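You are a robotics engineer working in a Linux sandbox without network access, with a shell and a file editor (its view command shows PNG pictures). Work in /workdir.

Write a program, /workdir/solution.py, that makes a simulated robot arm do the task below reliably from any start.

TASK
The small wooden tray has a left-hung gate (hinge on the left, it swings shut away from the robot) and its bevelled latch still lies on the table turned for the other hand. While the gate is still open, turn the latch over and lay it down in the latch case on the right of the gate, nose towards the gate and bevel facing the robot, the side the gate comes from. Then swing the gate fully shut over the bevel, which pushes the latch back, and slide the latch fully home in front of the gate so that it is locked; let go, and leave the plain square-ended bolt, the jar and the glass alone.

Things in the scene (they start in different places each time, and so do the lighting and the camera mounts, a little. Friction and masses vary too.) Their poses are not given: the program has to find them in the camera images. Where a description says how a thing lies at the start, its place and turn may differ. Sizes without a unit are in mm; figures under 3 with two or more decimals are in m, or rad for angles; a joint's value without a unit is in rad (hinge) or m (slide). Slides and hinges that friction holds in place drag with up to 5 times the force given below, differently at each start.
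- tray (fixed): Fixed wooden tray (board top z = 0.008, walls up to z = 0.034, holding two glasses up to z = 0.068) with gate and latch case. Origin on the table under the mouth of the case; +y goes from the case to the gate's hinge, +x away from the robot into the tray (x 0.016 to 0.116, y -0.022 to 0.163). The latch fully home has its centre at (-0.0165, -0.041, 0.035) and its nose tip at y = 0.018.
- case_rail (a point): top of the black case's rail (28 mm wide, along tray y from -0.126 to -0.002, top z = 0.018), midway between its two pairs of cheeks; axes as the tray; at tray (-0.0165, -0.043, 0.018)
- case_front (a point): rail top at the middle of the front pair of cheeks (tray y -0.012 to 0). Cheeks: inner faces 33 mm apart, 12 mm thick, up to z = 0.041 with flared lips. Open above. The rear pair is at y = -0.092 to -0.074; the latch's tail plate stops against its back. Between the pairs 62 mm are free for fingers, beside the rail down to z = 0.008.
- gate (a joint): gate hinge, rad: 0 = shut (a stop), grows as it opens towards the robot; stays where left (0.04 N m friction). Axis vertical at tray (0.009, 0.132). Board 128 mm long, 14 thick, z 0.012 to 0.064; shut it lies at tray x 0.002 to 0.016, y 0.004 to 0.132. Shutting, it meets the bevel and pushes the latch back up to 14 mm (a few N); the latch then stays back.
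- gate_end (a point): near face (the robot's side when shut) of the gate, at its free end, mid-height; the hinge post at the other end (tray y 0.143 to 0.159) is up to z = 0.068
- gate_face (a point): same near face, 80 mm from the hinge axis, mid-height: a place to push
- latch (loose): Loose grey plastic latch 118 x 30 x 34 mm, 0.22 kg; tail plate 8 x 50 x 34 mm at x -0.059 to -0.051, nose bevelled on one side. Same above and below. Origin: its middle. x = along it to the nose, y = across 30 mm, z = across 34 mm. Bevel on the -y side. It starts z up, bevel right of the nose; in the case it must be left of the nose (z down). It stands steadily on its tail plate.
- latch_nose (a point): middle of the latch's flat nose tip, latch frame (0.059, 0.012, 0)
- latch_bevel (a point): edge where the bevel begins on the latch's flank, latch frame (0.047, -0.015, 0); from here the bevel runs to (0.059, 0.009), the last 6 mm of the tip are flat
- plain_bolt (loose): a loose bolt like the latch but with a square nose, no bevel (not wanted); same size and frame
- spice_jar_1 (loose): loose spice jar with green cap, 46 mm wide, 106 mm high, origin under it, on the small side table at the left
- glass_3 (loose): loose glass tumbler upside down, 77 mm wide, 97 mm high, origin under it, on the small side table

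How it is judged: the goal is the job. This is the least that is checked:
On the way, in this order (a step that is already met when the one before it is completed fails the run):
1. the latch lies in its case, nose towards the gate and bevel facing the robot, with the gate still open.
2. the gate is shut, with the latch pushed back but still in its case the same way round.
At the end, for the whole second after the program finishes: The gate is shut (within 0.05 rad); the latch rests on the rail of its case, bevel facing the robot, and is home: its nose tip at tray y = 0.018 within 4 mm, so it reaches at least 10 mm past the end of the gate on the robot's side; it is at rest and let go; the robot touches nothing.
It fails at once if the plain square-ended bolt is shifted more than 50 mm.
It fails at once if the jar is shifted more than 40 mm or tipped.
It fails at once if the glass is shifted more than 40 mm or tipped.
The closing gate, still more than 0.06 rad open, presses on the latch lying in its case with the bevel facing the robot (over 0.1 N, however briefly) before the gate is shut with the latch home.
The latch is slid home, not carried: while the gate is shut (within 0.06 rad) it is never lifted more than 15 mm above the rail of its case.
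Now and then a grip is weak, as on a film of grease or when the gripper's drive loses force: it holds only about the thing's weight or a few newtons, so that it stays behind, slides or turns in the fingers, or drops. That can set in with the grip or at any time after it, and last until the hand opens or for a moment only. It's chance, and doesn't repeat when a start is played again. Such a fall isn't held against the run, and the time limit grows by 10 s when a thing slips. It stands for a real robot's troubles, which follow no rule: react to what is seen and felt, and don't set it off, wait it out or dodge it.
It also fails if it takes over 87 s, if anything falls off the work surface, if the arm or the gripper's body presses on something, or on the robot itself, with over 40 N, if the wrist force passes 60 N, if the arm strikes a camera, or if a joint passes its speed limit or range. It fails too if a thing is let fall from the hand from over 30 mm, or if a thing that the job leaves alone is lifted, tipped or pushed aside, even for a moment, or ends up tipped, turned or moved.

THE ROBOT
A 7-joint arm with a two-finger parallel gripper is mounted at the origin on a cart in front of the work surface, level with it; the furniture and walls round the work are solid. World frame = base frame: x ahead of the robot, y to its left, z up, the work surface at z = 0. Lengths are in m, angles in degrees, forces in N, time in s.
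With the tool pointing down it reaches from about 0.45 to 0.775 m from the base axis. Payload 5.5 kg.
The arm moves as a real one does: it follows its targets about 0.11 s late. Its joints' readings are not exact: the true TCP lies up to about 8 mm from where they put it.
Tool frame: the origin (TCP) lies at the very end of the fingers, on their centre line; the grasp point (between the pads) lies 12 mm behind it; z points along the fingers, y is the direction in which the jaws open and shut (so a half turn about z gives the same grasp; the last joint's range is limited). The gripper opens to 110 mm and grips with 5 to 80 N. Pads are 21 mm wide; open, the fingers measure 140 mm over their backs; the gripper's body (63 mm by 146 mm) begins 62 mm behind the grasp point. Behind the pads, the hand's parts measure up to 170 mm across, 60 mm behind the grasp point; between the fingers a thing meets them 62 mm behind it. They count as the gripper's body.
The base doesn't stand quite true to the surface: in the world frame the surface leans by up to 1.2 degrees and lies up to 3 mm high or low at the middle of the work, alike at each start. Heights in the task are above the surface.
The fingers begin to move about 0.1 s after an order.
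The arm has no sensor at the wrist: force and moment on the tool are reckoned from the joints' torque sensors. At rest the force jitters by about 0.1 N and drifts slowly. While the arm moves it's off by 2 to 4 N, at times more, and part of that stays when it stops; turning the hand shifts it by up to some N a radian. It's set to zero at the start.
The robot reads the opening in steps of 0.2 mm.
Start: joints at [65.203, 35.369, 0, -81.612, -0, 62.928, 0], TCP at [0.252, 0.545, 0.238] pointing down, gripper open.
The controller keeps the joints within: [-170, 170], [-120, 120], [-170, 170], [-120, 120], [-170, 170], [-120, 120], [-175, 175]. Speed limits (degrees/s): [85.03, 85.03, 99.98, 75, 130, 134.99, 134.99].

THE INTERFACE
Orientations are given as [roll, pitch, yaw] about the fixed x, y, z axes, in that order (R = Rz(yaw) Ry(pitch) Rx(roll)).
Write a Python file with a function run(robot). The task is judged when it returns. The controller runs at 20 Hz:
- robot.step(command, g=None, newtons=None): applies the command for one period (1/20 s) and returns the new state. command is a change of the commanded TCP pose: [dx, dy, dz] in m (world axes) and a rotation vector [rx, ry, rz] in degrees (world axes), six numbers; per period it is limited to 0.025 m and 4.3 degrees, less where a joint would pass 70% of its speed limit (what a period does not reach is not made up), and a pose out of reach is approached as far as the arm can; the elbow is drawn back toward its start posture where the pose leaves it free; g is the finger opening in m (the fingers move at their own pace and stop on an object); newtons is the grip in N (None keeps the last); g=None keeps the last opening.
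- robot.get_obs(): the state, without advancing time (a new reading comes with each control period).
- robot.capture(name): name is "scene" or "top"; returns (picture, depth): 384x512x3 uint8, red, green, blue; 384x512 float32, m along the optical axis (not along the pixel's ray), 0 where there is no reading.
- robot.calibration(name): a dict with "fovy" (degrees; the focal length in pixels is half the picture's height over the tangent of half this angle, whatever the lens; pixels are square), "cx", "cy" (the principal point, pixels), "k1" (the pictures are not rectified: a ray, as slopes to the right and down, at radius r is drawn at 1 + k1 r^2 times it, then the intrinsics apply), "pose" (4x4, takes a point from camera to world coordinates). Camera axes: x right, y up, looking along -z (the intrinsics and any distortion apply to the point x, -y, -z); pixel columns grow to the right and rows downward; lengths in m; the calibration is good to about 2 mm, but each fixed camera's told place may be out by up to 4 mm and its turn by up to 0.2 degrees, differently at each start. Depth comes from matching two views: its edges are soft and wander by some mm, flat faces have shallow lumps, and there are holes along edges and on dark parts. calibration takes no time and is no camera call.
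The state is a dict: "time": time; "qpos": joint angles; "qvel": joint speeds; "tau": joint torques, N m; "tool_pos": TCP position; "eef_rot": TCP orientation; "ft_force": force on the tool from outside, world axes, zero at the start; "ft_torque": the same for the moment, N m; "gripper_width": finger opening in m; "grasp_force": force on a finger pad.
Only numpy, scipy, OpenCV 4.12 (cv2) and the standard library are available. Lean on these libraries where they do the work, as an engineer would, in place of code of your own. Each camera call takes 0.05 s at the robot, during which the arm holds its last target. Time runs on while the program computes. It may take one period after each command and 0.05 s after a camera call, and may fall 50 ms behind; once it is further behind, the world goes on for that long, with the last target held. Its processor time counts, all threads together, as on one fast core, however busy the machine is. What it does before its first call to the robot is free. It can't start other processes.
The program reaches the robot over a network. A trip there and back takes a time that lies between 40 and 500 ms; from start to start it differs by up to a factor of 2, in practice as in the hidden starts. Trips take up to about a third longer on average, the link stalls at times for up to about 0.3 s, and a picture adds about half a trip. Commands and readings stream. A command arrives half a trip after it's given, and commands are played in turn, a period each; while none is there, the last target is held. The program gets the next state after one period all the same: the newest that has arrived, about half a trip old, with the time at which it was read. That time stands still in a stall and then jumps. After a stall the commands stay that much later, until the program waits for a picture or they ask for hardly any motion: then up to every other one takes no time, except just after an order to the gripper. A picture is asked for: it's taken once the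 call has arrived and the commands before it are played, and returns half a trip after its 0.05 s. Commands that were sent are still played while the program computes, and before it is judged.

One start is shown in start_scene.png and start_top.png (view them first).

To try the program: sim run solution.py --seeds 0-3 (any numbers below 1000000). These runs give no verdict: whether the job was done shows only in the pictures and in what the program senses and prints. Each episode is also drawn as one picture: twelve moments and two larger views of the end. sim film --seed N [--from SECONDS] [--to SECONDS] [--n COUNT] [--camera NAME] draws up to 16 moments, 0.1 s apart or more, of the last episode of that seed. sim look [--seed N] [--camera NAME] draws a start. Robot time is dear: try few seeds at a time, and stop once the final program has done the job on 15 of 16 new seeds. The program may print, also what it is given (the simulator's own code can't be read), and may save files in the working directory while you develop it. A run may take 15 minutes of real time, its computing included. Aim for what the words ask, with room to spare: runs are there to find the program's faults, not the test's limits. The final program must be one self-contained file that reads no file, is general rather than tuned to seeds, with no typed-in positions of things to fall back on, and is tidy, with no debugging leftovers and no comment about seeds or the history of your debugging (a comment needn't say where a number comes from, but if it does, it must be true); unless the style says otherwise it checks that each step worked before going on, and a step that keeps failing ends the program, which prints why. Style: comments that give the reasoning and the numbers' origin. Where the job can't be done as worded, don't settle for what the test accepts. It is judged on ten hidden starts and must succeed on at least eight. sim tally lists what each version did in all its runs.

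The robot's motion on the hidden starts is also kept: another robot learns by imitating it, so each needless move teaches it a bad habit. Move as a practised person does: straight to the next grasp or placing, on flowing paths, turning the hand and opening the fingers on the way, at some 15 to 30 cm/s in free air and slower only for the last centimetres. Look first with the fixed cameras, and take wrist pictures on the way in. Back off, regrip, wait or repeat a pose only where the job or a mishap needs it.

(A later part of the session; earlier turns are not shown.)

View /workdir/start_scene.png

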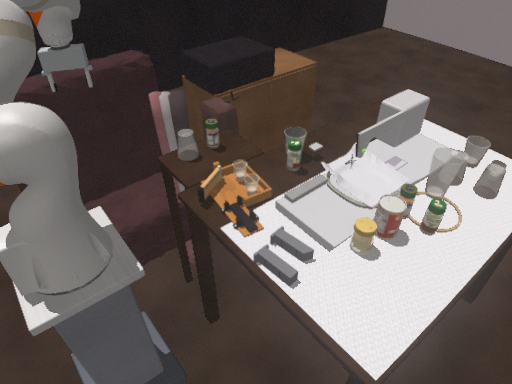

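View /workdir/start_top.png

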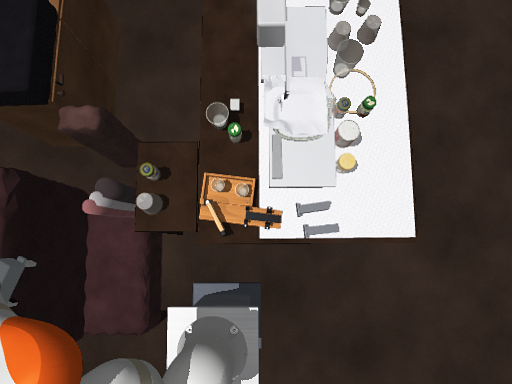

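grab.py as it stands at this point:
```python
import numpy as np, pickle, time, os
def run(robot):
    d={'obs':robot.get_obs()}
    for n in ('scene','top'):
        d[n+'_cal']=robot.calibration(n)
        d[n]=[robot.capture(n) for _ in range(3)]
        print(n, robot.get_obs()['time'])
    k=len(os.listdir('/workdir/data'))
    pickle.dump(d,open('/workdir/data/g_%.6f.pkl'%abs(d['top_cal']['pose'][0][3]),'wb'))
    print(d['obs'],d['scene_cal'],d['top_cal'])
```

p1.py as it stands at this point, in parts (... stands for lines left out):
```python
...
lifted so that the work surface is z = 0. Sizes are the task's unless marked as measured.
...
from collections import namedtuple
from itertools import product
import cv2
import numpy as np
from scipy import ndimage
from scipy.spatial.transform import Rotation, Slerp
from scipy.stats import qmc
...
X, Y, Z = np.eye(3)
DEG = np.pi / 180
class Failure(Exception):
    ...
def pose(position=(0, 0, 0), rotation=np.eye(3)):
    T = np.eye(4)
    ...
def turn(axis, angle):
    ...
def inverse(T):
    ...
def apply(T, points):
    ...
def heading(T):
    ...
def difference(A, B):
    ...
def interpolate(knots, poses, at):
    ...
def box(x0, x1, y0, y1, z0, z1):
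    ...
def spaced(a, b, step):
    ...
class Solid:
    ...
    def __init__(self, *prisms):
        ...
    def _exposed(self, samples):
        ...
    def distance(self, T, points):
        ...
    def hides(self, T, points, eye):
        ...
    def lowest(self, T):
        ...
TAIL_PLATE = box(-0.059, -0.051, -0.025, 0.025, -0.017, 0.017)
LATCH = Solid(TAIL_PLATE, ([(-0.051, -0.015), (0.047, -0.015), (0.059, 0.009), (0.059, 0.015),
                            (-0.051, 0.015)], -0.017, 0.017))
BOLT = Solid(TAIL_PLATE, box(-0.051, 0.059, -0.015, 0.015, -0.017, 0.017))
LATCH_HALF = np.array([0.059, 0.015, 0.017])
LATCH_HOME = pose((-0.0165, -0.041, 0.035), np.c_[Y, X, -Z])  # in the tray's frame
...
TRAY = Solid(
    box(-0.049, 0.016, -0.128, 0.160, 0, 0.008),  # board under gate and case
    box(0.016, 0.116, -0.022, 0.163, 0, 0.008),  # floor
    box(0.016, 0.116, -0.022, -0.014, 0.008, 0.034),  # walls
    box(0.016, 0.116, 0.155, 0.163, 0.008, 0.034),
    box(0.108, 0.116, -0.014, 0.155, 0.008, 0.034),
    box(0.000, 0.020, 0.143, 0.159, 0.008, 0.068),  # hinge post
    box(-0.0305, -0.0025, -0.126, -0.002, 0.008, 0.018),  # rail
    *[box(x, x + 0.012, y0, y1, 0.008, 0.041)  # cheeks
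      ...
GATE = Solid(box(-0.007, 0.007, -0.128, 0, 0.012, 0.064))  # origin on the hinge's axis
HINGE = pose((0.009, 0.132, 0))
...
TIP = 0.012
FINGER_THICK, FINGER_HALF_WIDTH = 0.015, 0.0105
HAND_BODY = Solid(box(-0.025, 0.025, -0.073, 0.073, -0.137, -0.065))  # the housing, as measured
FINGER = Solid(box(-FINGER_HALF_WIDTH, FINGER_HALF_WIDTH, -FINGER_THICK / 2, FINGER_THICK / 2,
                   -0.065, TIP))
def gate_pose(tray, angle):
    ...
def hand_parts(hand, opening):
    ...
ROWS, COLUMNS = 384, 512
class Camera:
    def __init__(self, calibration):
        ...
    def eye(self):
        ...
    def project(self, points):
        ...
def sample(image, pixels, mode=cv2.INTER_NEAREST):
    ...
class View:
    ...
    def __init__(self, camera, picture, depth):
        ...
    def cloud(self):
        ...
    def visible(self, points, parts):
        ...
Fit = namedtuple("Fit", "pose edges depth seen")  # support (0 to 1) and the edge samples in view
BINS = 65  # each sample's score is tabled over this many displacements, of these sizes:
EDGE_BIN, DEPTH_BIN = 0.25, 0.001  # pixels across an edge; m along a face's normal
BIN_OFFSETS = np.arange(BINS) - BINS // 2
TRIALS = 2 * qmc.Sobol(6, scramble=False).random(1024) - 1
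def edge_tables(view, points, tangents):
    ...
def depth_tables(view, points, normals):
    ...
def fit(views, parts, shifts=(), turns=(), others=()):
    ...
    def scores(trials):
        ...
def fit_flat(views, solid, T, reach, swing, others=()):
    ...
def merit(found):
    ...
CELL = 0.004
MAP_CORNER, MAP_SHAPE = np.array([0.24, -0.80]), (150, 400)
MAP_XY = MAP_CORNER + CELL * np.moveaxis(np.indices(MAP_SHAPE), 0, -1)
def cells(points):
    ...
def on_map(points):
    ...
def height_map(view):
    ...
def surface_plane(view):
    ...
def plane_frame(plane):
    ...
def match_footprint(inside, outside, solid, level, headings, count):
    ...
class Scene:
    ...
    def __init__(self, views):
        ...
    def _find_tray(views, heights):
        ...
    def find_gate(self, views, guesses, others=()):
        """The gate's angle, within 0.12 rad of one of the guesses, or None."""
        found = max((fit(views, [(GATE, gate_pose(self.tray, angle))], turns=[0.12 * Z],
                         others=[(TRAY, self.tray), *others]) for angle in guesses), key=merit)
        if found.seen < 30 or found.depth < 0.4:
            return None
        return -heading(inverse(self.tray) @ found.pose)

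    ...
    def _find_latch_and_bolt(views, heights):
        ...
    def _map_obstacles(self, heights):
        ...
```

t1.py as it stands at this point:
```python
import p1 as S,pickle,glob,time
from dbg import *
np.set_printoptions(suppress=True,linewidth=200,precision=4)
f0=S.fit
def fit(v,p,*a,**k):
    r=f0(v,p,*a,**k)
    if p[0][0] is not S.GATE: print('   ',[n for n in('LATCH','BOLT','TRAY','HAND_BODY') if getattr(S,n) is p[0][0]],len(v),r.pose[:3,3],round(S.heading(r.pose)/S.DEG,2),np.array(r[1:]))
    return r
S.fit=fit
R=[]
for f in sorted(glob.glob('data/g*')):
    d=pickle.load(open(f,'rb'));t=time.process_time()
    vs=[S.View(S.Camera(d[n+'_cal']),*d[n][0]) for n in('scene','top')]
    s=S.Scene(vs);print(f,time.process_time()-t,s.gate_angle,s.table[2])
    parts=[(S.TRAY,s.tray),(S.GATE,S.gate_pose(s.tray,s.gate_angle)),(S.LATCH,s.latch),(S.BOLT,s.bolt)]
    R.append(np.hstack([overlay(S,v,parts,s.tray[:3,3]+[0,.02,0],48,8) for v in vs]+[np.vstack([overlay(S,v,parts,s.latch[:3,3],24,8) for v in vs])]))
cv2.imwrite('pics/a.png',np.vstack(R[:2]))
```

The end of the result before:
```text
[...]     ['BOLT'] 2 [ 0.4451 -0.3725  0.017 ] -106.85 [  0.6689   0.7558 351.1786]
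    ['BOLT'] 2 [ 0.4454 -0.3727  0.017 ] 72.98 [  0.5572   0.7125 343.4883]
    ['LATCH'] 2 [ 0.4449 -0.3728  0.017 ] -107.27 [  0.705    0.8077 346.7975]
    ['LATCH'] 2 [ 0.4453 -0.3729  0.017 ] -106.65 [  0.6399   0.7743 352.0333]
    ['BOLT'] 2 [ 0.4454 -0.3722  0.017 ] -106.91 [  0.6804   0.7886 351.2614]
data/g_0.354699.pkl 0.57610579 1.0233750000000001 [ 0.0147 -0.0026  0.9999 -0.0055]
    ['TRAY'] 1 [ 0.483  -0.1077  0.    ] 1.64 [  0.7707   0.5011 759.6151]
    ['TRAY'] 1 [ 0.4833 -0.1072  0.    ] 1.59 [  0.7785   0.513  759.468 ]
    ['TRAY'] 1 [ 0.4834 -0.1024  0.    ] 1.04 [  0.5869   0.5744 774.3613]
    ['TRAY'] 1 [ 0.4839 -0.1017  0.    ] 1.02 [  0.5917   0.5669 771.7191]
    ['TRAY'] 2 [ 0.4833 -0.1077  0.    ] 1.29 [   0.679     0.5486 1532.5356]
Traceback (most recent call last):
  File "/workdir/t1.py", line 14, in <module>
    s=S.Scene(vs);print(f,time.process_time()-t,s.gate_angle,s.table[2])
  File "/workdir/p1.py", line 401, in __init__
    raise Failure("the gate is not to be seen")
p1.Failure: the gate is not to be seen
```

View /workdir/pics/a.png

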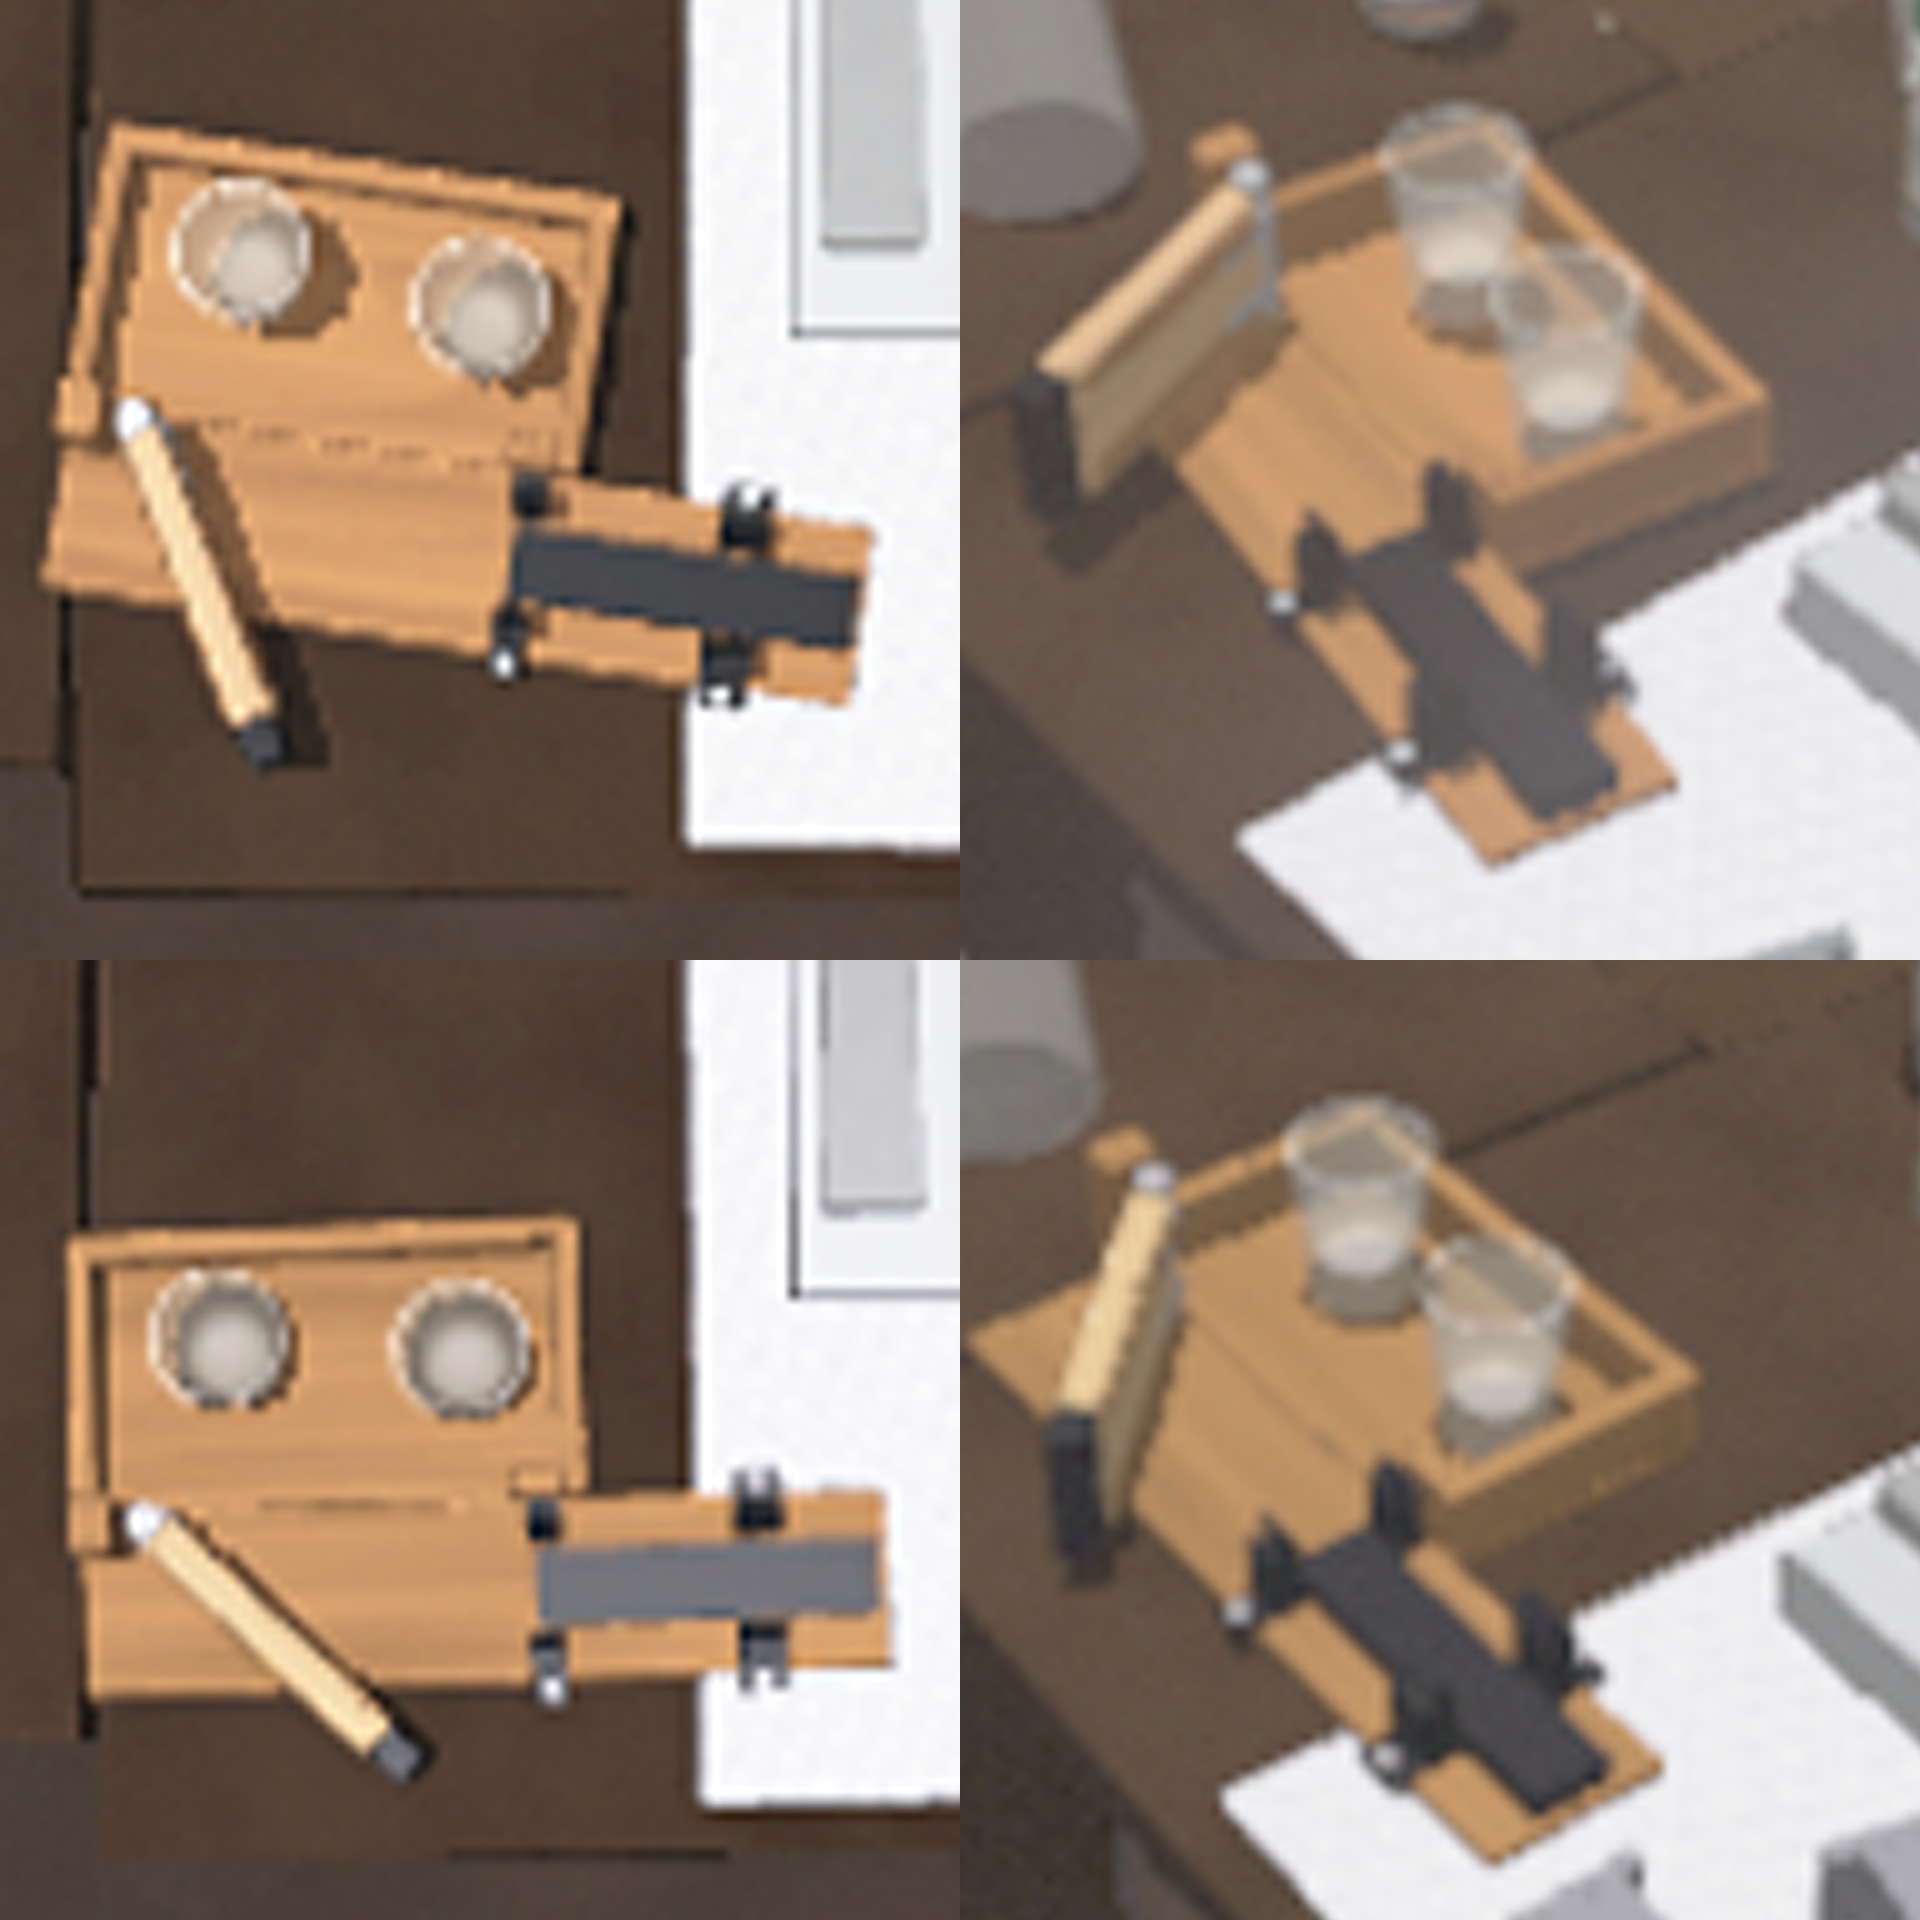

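```bash
cd /workdir; sed -i 's/range(3)/range(1)/; /print/d' grab.py; for s in 12 15-17 21-22 26-28 31-33; do sim run grab.py --seeds $s | grep -c ran; done; sed -i 's/found.depth < 0.4:/found.edges < 0.3:/' p1.py; sed -i "s/if p\[0\]\[0\] is not S.GATE: print/if (p[0][0] is S.GATE and r.edges>.5) or (p[0][0] is not S.GATE and a[0][0][0]==.005): print/; s/sorted(glob.glob('data\/g\*'))/sorted(glob.glob('data\/g*'),key=os.path.getmtime)/; s/pickle,glob/pickle,os,glob/; s/R\[:2\]/[R[1],R[7]]/" t1.py; OMP_NUM_THREADS=1 python3 t1.py
```

View /workdir/pics/a.png

```text
1
3
2
3
3
    [] 2 [0.4893 0.0245 0.    ] -34.99 [  0.5179   0.0013 284.7942]
    [] 2 [0.4893 0.0245 0.    ] -43.32 [  0.6673   0.2701 284.8525]
    [] 2 [0.4893 0.0245 0.    ] -43.14 [  0.6411   0.0747 291.1486]
    ['LATCH'] 2 [ 0.5126 -0.3715  0.017 ] -102.54 [  0.7038   0.8229 347.7825]
    ['LATCH'] 2 [ 0.5133 -0.3708  0.017 ] -102.25 [  0.6919   0.8428 352.2893]
    ['BOLT'] 2 [ 0.5134 -0.3699  0.017 ] -102.59 [  0.7332   0.8403 351.6571]
    ['LATCH'] 2 [ 0.4371 -0.3374  0.017 ] -85.92 [  0.6691   0.8198 348.9873]
    ['LATCH'] 2 [ 0.4371 -0.3382  0.017 ] -85.91 [  0.5971   0.7729 353.8327]
    ['BOLT'] 2 [ 0.437  -0.3372  0.017 ] -85.92 [  0.6219   0.7897 353.208 ]
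data/g_0.356642.pkl 0.5787450500000001 0.778609375 [ 0.0155 -0.0076  0.9999 -0.0103]
    [] 2 [0.4876 0.0829 0.    ] -40.53 [  0.6498   0.0655 282.497 ]
    [] 2 [0.4876 0.0829 0.    ] -40.5 [  0.6823   0.1913 287.065 ]
    ['LATCH'] 2 [ 0.4679 -0.2804  0.017 ] -94.89 [  0.6463   0.8205 345.9391]
    ['LATCH'] 2 [ 0.4683 -0.2786  0.017 ] -95.18 [  0.5796   0.8062 350.3877]
    ['BOLT'] 2 [ 0.4682 -0.2786  0.017 ] -95.09 [  0.6174   0.8122 349.6288]
    ['LATCH'] 2 [ 0.4355 -0.4255  0.017 ] -93.92 [  0.6582   0.8375 350.0696]
    ['LATCH'] 2 [ 0.4354 -0.4256  0.017 ] -94.03 [  0.6478   0.8533 355.6146]
    ['BOLT'] 2 [ 0.4356 -0.4224  0.017 ] -94.19 [  0.6817   0.8424 355.2223]
data/g_0.356996.pkl 0.62047049 0.8413500000000002 [ 0.0144 -0.002   0.9999 -0.0019]
    [] 2 [0.5198 0.0323 0.    ] -62.34 [  0.6397   0.7172 296.3158]
    [] 2 [0.5198 0.0323 0.    ] -62.09 [  0.6053   0.4722 305.8348]
    ['LATCH'] 2 [ 0.455  -0.5259  0.017 ] -101.09 [  0.6468   0.8569 350.9994]
    ['LATCH'] 2 [ 0.4562 -0.5221  0.017 ] -101.43 [  0.6382   0.8745 356.644 ]
    ['BOLT'] 2 [ 0.4562 -0.5215  0.017 ] -101.43 [  0.6787   0.8763 356.4671]
    ['LATCH'] 2 [ 0.4914 -0.3176  0.017 ] -95.11 [  0.6793   0.8021 347.643 ]
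    ['LATCH'] 2 [ 0.4913 -0.3189  0.017 ] -95.09 [  0.6474   0.7655 351.9785]
    ['BOLT'] 2 [ 0.4913 -0.318   0.017 ] -95.1 [  0.6701   0.7736 351.2651]
data/g_0.341085.pkl 0.6110309700000001 0.9614718750000003 [ 0.0163 -0.002   0.9999 -0.0082]
    [] 2 [0.5357 0.028  0.    ] -67.13 [  0.6125   0.6169 296.072 ]
    [] 2 [0.5357 0.028  0.    ] -67.71 [  0.6049   0.4511 305.731 ]
    ['LATCH'] 2 [ 0.4983 -0.4918  0.017 ] -92.56 [  0.6909   0.8167 350.718 ]
    ['LATCH'] 2 [ 0.4986 -0.4908  0.017 ] -92.34 [  0.6804   0.83   356.0971]
    ['BOLT'] 2 [ 0.4984 -0.4908  0.017 ] -92.49 [  0.7198   0.8218 355.502 ]
    ['LATCH'] 2 [ 0.4449 -0.3728  0.017 ] -107.27 [  0.705    0.8077 346.7975]
    ['LATCH'] 2 [ 0.4453 -0.3729  0.017 ] -106.65 [  0.6399   0.7743 352.0333]
    ['BOLT'] 2 [ 0.4454 -0.3722  0.017 ] -106.91 [  0.6804   0.7886 351.2614]
data/g_0.354699.pkl 0.6073099989999999 1.0233750000000001 [ 0.0147 -0.0026  0.9999 -0.0055]
    [] 2 [0.5117 0.0787 0.    ] -54.01 [  0.609    0.2389 288.5023]
    [] 2 [0.5117 0.0787 0.    ] -54.43 [  0.6265   0.645  296.7849]
    ['LATCH'] 2 [ 0.4216 -0.3473  0.017 ] -112.47 [  0.7302   0.7492 346.2786]
    ['LATCH'] 2 [ 0.4214 -0.3479  0.017 ] -112.49 [  0.7206   0.7645 352.2822]
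    ['BOLT'] 2 [ 0.4217 -0.3473  0.017 ] -112.47 [  0.7581   0.776  351.3562]
    ['LATCH'] 2 [ 0.5009 -0.4257  0.017 ] -85.2 [  0.7405   0.8362 351.8246]
    ['LATCH'] 2 [ 0.5009 -0.4258  0.017 ] -85.2 [  0.6629   0.8159 357.317 ]
    ['BOLT'] 2 [ 0.5009 -0.4258  0.017 ] -85.24 [  0.6873   0.8157 356.587 ]
data/g_0.337737.pkl 0.5987864100000002 0.8506125000000002 [ 0.0156 -0.0047  0.9999 -0.0069]
    [] 2 [0.5149 0.0376 0.    ] -53.86 [  0.5512   0.0918 286.2336]
    [] 2 [0.5149 0.0376 0.    ] -56.76 [  0.6375   0.352  293.0251]
    [] 2 [0.5149 0.0376 0.    ] -56.35 [  0.5974   0.3817 302.3069]
    ['LATCH'] 2 [ 0.4167 -0.3409  0.017 ] -111.23 [  0.6973   0.7302 345.681 ]
    ['LATCH'] 2 [ 0.4175 -0.3391  0.017 ] -111.37 [  0.686    0.7507 351.4586]
    ['BOLT'] 2 [ 0.4176 -0.3388  0.017 ] -111.4 [  0.7301   0.7572 350.3351]
    ['LATCH'] 2 [ 0.5197 -0.3804  0.017 ] -114.33 [  0.7428   0.7293 347.3528]
    ['LATCH'] 2 [ 0.5199 -0.3803  0.017 ] -114.0 [  0.6624   0.7065 351.9691]
    ['BOLT'] 2 [ 0.5206 -0.3794  0.017 ] -114.35 [  0.6981   0.7048 351.0468]
data/g_0.331043.pkl 0.6289345700000002 0.9446250000000002 [ 0.0153 -0.0048  0.9999 -0.003 ]
    [] 2 [0.5257 0.0237 0.    ] -48.77 [  0.6241   0.2301 242.5787]
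    [] 2 [0.5257 0.0237 0.    ] -49.75 [  0.6392   0.1435 291.8472]
    ['LATCH'] 2 [ 0.4206 -0.3656  0.017 ] -113.08 [  0.6679   0.8803 346.6808]
    ['LATCH'] 2 [ 0.4216 -0.3632  0.017 ] -113.09 [  0.6601   0.8539 352.5603]
    ['BOLT'] 2 [ 0.4219 -0.3626  0.017 ] -113.03 [  0.7052   0.8727 351.542 ]
    ['LATCH'] 2 [ 0.5148 -0.3479  0.017 ] -90.25 [  0.6887   0.8517 350.2663]
    ['LATCH'] 2 [ 0.5148 -0.3479  0.017 ] -90.25 [  0.618    0.8276 354.6165]
    ['BOLT'] 2 [ 0.5148 -0.3477  0.017 ] -90.26 [  0.6539   0.8302 353.8878]
data/g_0.354465.pkl 0.6149400500000004 0.8070625000000001 [ 0.0159 -0.0043  0.9999 -0.0122]
    [] 2 [0.5326 0.07   0.    ] -59.99 [  0.6042   0.2075 287.2485]
    [] 2 [0.5326 0.07   0.    ] -61.06 [  0.6694   0.7403 295.7373]
    [] 2 [0.5326 0.07   0.    ] -60.29 [  0.6085   0.3843 306.0272]
    ['LATCH'] 2 [ 0.5166 -0.3598  0.017 ] -97.27 [  0.6817   0.8402 349.506 ]
    ['LATCH'] 2 [ 0.5166 -0.3598  0.017 ] -97.69 [  0.6666   0.8555 353.7392]
    ['BOLT'] 2 [ 0.5169 -0.3588  0.017 ] -97.58 [  0.7005   0.8617 353.041 ]
    ['LATCH'] 2 [ 0.4351 -0.309   0.017 ] -92.29 [  0.6692   0.8307 347.2206]
    ['LATCH'] 2 [ 0.4355 -0.3087  0.017 ] -92.8 [  0.5958   0.8192 351.7612]
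    ['BOLT'] 2 [ 0.4355 -0.3084  0.017 ] -92.65 [  0.6248   0.8291 351.0419]
data/g_0.335050.pkl 0.6094352800000005 0.927890625 [ 0.0147 -0.0025  0.9999 -0.007 ]
    [] 2 [0.5393 0.0564 0.    ] -62.25 [  0.6596   0.826  295.9997]
    [] 2 [0.5393 0.0564 0.    ] -62.25 [  0.644    0.5013 305.6582]
    ['LATCH'] 2 [ 0.5147 -0.321   0.017 ] -85.72 [  0.7024   0.812  350.186 ]
    ['LATCH'] 2 [ 0.5158 -0.3186  0.017 ] -87.08 [  0.6932   0.8075 354.6417]
    ['BOLT'] 2 [ 0.5158 -0.3184  0.017 ] -87.17 [  0.7338   0.8149 353.9155]
    ['LATCH'] 2 [ 0.4421 -0.3755  0.017 ] -92.46 [  0.7147   0.8237 349.621 ]
    ['LATCH'] 2 [ 0.4422 -0.3756  0.017 ] -92.31 [  0.6385   0.8107 354.8024]
    ['BOLT'] 2 [ 0.4422 -0.3756  0.017 ] -92.35 [  0.6679   0.8101 354.3384]
data/g_0.354696.pkl 0.6075287789999999 0.9635156250000001 [ 0.02   -0.0023  0.9998 -0.0077]
    [] 2 [0.4969 0.0248 0.    ] -41.12 [  0.5063   0.0461 283.6118]
    [] 2 [0.4969 0.0248 0.    ] -48.91 [  0.6808   0.6401 288.6377]
    [] 2 [0.4969 0.0248 0.    ] -48.7 [  0.6172   0.3159 297.0053]
    ['LATCH'] 2 [ 0.5073 -0.4005  0.017 ] -113.46 [  0.7303   0.7774 347.6293]
    ['LATCH'] 2 [ 0.5074 -0.4004  0.017 ] -113.46 [  0.651    0.736  352.4706]
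    ['BOLT'] 2 [ 0.5073 -0.4006  0.017 ] -113.45 [  0.6871   0.7547 351.7815]
    ['LATCH'] 2 [ 0.441  -0.3394  0.017 ] -110.08 [  0.6773   0.774  345.6292]
    ['LATCH'] 2 [ 0.4415 -0.3395  0.017 ] -109.87 [  0.6682   0.802  350.9596]
    ['BOLT'] 2 [ 0.4412 -0.3394  0.017 ] -109.85 [  0.7134   0.8143 350.0404]
data/g_0.359355.pkl 0.6040479699999999 0.8965781250000002 [ 0.0164 -0.0038  0.9999 -0.0087]
    [] 2 [0.4957 0.0318 0.    ] -55.07 [  0.6266   0.2068 288.5735]
    [] 2 [0.4957 0.0318 0.    ] -54.83 [  0.624    0.5347 296.6345]
    ['LATCH'] 2 [ 0.4253 -0.3467  0.017 ] -85.58 [  0.6054   0.8334 350.0431]
    ['LATCH'] 2 [ 0.4252 -0.3469  0.017 ] -85.55 [  0.5895   0.8654 355.1571]
    ['BOLT'] 2 [ 0.4243 -0.3468  0.017 ] -85.68 [  0.6279   0.8454 354.5121]
    ['LATCH'] 2 [ 0.4934 -0.3956  0.017 ] -106.27 [  0.7286   0.8276 348.7552]
    ['LATCH'] 2 [ 0.4933 -0.3957  0.017 ] -106.31 [  0.6611   0.7797 353.5091]
    ['BOLT'] 2 [ 0.4932 -0.3955  0.017 ] -106.59 [  0.6875   0.7907 352.9812]
data/g_0.336604.pkl 0.5963932799999991 1.0232656250000007 [ 0.0142 -0.0027  0.9999 -0.0073]
    [] 2 [0.5262 0.0315 0.    ] -63.71 [  0.6524   0.1683 293.364 ]
    [] 2 [0.5262 0.0315 0.    ] -64.21 [  0.6811   0.6185 302.1689]
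    [] 2 [0.5262 0.0315 0.    ] -65.69 [  0.5681   0.3778 311.4875]
    ['LATCH'] 2 [ 0.4427 -0.3583  0.017 ] -101.73 [  0.6841   0.7504 347.7627]
    ['LATCH'] 2 [ 0.4435 -0.358   0.017 ] -101.7 [  0.6792   0.7826 353.0225]
    ['BOLT'] 2 [ 0.4435 -0.3578  0.017 ] -101.72 [  0.7199   0.7834 352.4908]
    ['LATCH'] 2 [ 0.5229 -0.3905  0.017 ] -107.08 [  0.7252   0.7913 348.6361]
    ['LATCH'] 2 [ 0.5228 -0.3905  0.017 ] -106.98 [  0.646    0.7479 353.3903]
    ['BOLT'] 2 [ 0.5231 -0.3901  0.017 ] -107.13 [  0.6811   0.776  352.8756]
data/g_0.343176.pkl 0.5737979700000011 1.0659687500000004 [ 0.015  -0.0065  0.9999 -0.011 ]
    [] 2 [0.5399 0.0756 0.    ] -51.64 [  0.6389   0.508  288.67  ]
    [] 2 [0.5399 0.0756 0.    ] -51.46 [  0.6054   0.4783 296.7493]
    ['LATCH'] 2 [ 0.4541 -0.3057  0.017 ] -104.75 [  0.6921   0.7496 345.6234]
    ['LATCH'] 2 [ 0.4537 -0.3055  0.017 ] -105.72 [  0.6162   0.7254 350.7089]
    ['BOLT'] 2 [ 0.4541 -0.3052  0.017 ] -105.45 [  0.6534   0.7332 349.8463]
    ['LATCH'] 2 [ 0.4951 -0.4165  0.017 ] -110.89 [  0.702    0.7568 349.1689]
    ['LATCH'] 2 [ 0.495  -0.4172  0.017 ] -110.78 [  0.6985   0.8059 354.2756]
    ['BOLT'] 2 [ 0.4957 -0.4159  0.017 ] -111.22 [  0.7424   0.7847 353.7813]
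data/g_0.328632.pkl 0.5807346100000004 0.7597656250000001 [ 0.0142 -0.0035  0.9999 -0.0053]
    [] 2 [0.5298 0.0183 0.    ] -56.26 [  0.6657   0.3869 290.3168]
    [] 2 [0.5298 0.0183 0.    ] -56.05 [  0.6372   0.4642 298.7577]
    ['LATCH'] 2 [ 0.4379 -0.5354  0.017 ] -96.67 [  0.6934   0.8408 351.7888]
    ['LATCH'] 2 [ 0.4386 -0.5347  0.017 ] -96.33 [  0.6831   0.8514 357.7672]
    ['BOLT'] 2 [ 0.4384 -0.5345  0.017 ] -96.26 [  0.7262   0.8467 357.3964]
    ['LATCH'] 2 [ 0.4909 -0.3953  0.017 ] -88.94 [  0.6861   0.7797 350.7801]
    ['LATCH'] 2 [ 0.4909 -0.3954  0.017 ] -88.94 [  0.6158   0.7458 355.5818]
    ['BOLT'] 2 [ 0.4907 -0.3945  0.017 ] -89.25 [  0.6426   0.7519 354.8405]
data/g_0.325959.pkl 0.5791394499999996 0.9725156250000002 [ 0.0161 -0.0037  0.9999 -0.0034]
    [] 2 [0.5027 0.0576 0.    ] -55.29 [  0.5352   0.1491 285.6467]
    [] 2 [0.5027 0.0576 0.    ] -59.49 [  0.6918   0.6594 293.6462]
    [] 2 [0.5027 0.0576 0.    ] -58.81 [  0.6717   0.4345 303.3351]
    ['LATCH'] 2 [ 0.4373 -0.3068  0.017 ] -91.0 [  0.6888   0.8376 347.6589]
    ['LATCH'] 2 [ 0.4372 -0.3068  0.017 ] -91.07 [  0.6052   0.7986 352.2595]
    ['BOLT'] 2 [ 0.4373 -0.3067  0.017 ] -91.0 [  0.6388   0.8113 351.5623]
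    ['LATCH'] 2 [ 0.5228 -0.3601  0.017 ] -83.88 [  0.6905   0.7875 350.8942]
    ['LATCH'] 2 [ 0.5235 -0.3599  0.017 ] -83.74 [  0.6789   0.8143 355.5984]
    ['BOLT'] 2 [ 0.5229 -0.3592  0.017 ] -84.24 [  0.7147   0.8071 354.6622]
data/g_0.349648.pkl 0.5778878089999999 0.9812343750000001 [ 0.0141 -0.0043  0.9999 -0.0049]
    [] 2 [0.5152 0.05   0.    ] -55.12 [  0.5275   0.0833 286.2213]
    [] 2 [0.5152 0.05   0.    ] -58.24 [  0.6311   0.5694 293.7072]
    [] 2 [0.5152 0.05   0.    ] -57.95 [  0.5988   0.4645 303.5079]
    ['LATCH'] 2 [ 0.4662 -0.3057  0.017 ] -97.9 [  0.6999   0.8059 345.9764]
    ['LATCH'] 2 [ 0.4661 -0.3056  0.017 ] -98.37 [  0.6242   0.7813 350.444 ]
    ['BOLT'] 2 [ 0.4661 -0.3056  0.017 ] -97.79 [  0.6584   0.7966 349.6804]
    ['LATCH'] 2 [ 0.5174 -0.3736  0.017 ] -112.44 [  0.6582   0.7249 347.1716]
    ['LATCH'] 2 [ 0.5179 -0.3737  0.017 ] -112.19 [  0.6591   0.762  351.6245]
    ['BOLT'] 2 [ 0.5182 -0.3733  0.017 ] -112.36 [  0.7066   0.7648 350.8181]
data/g_0.356780.pkl 0.5755893200000006 0.9411093750000004 [ 0.0134 -0.0045  0.9999 -0.0019]
```

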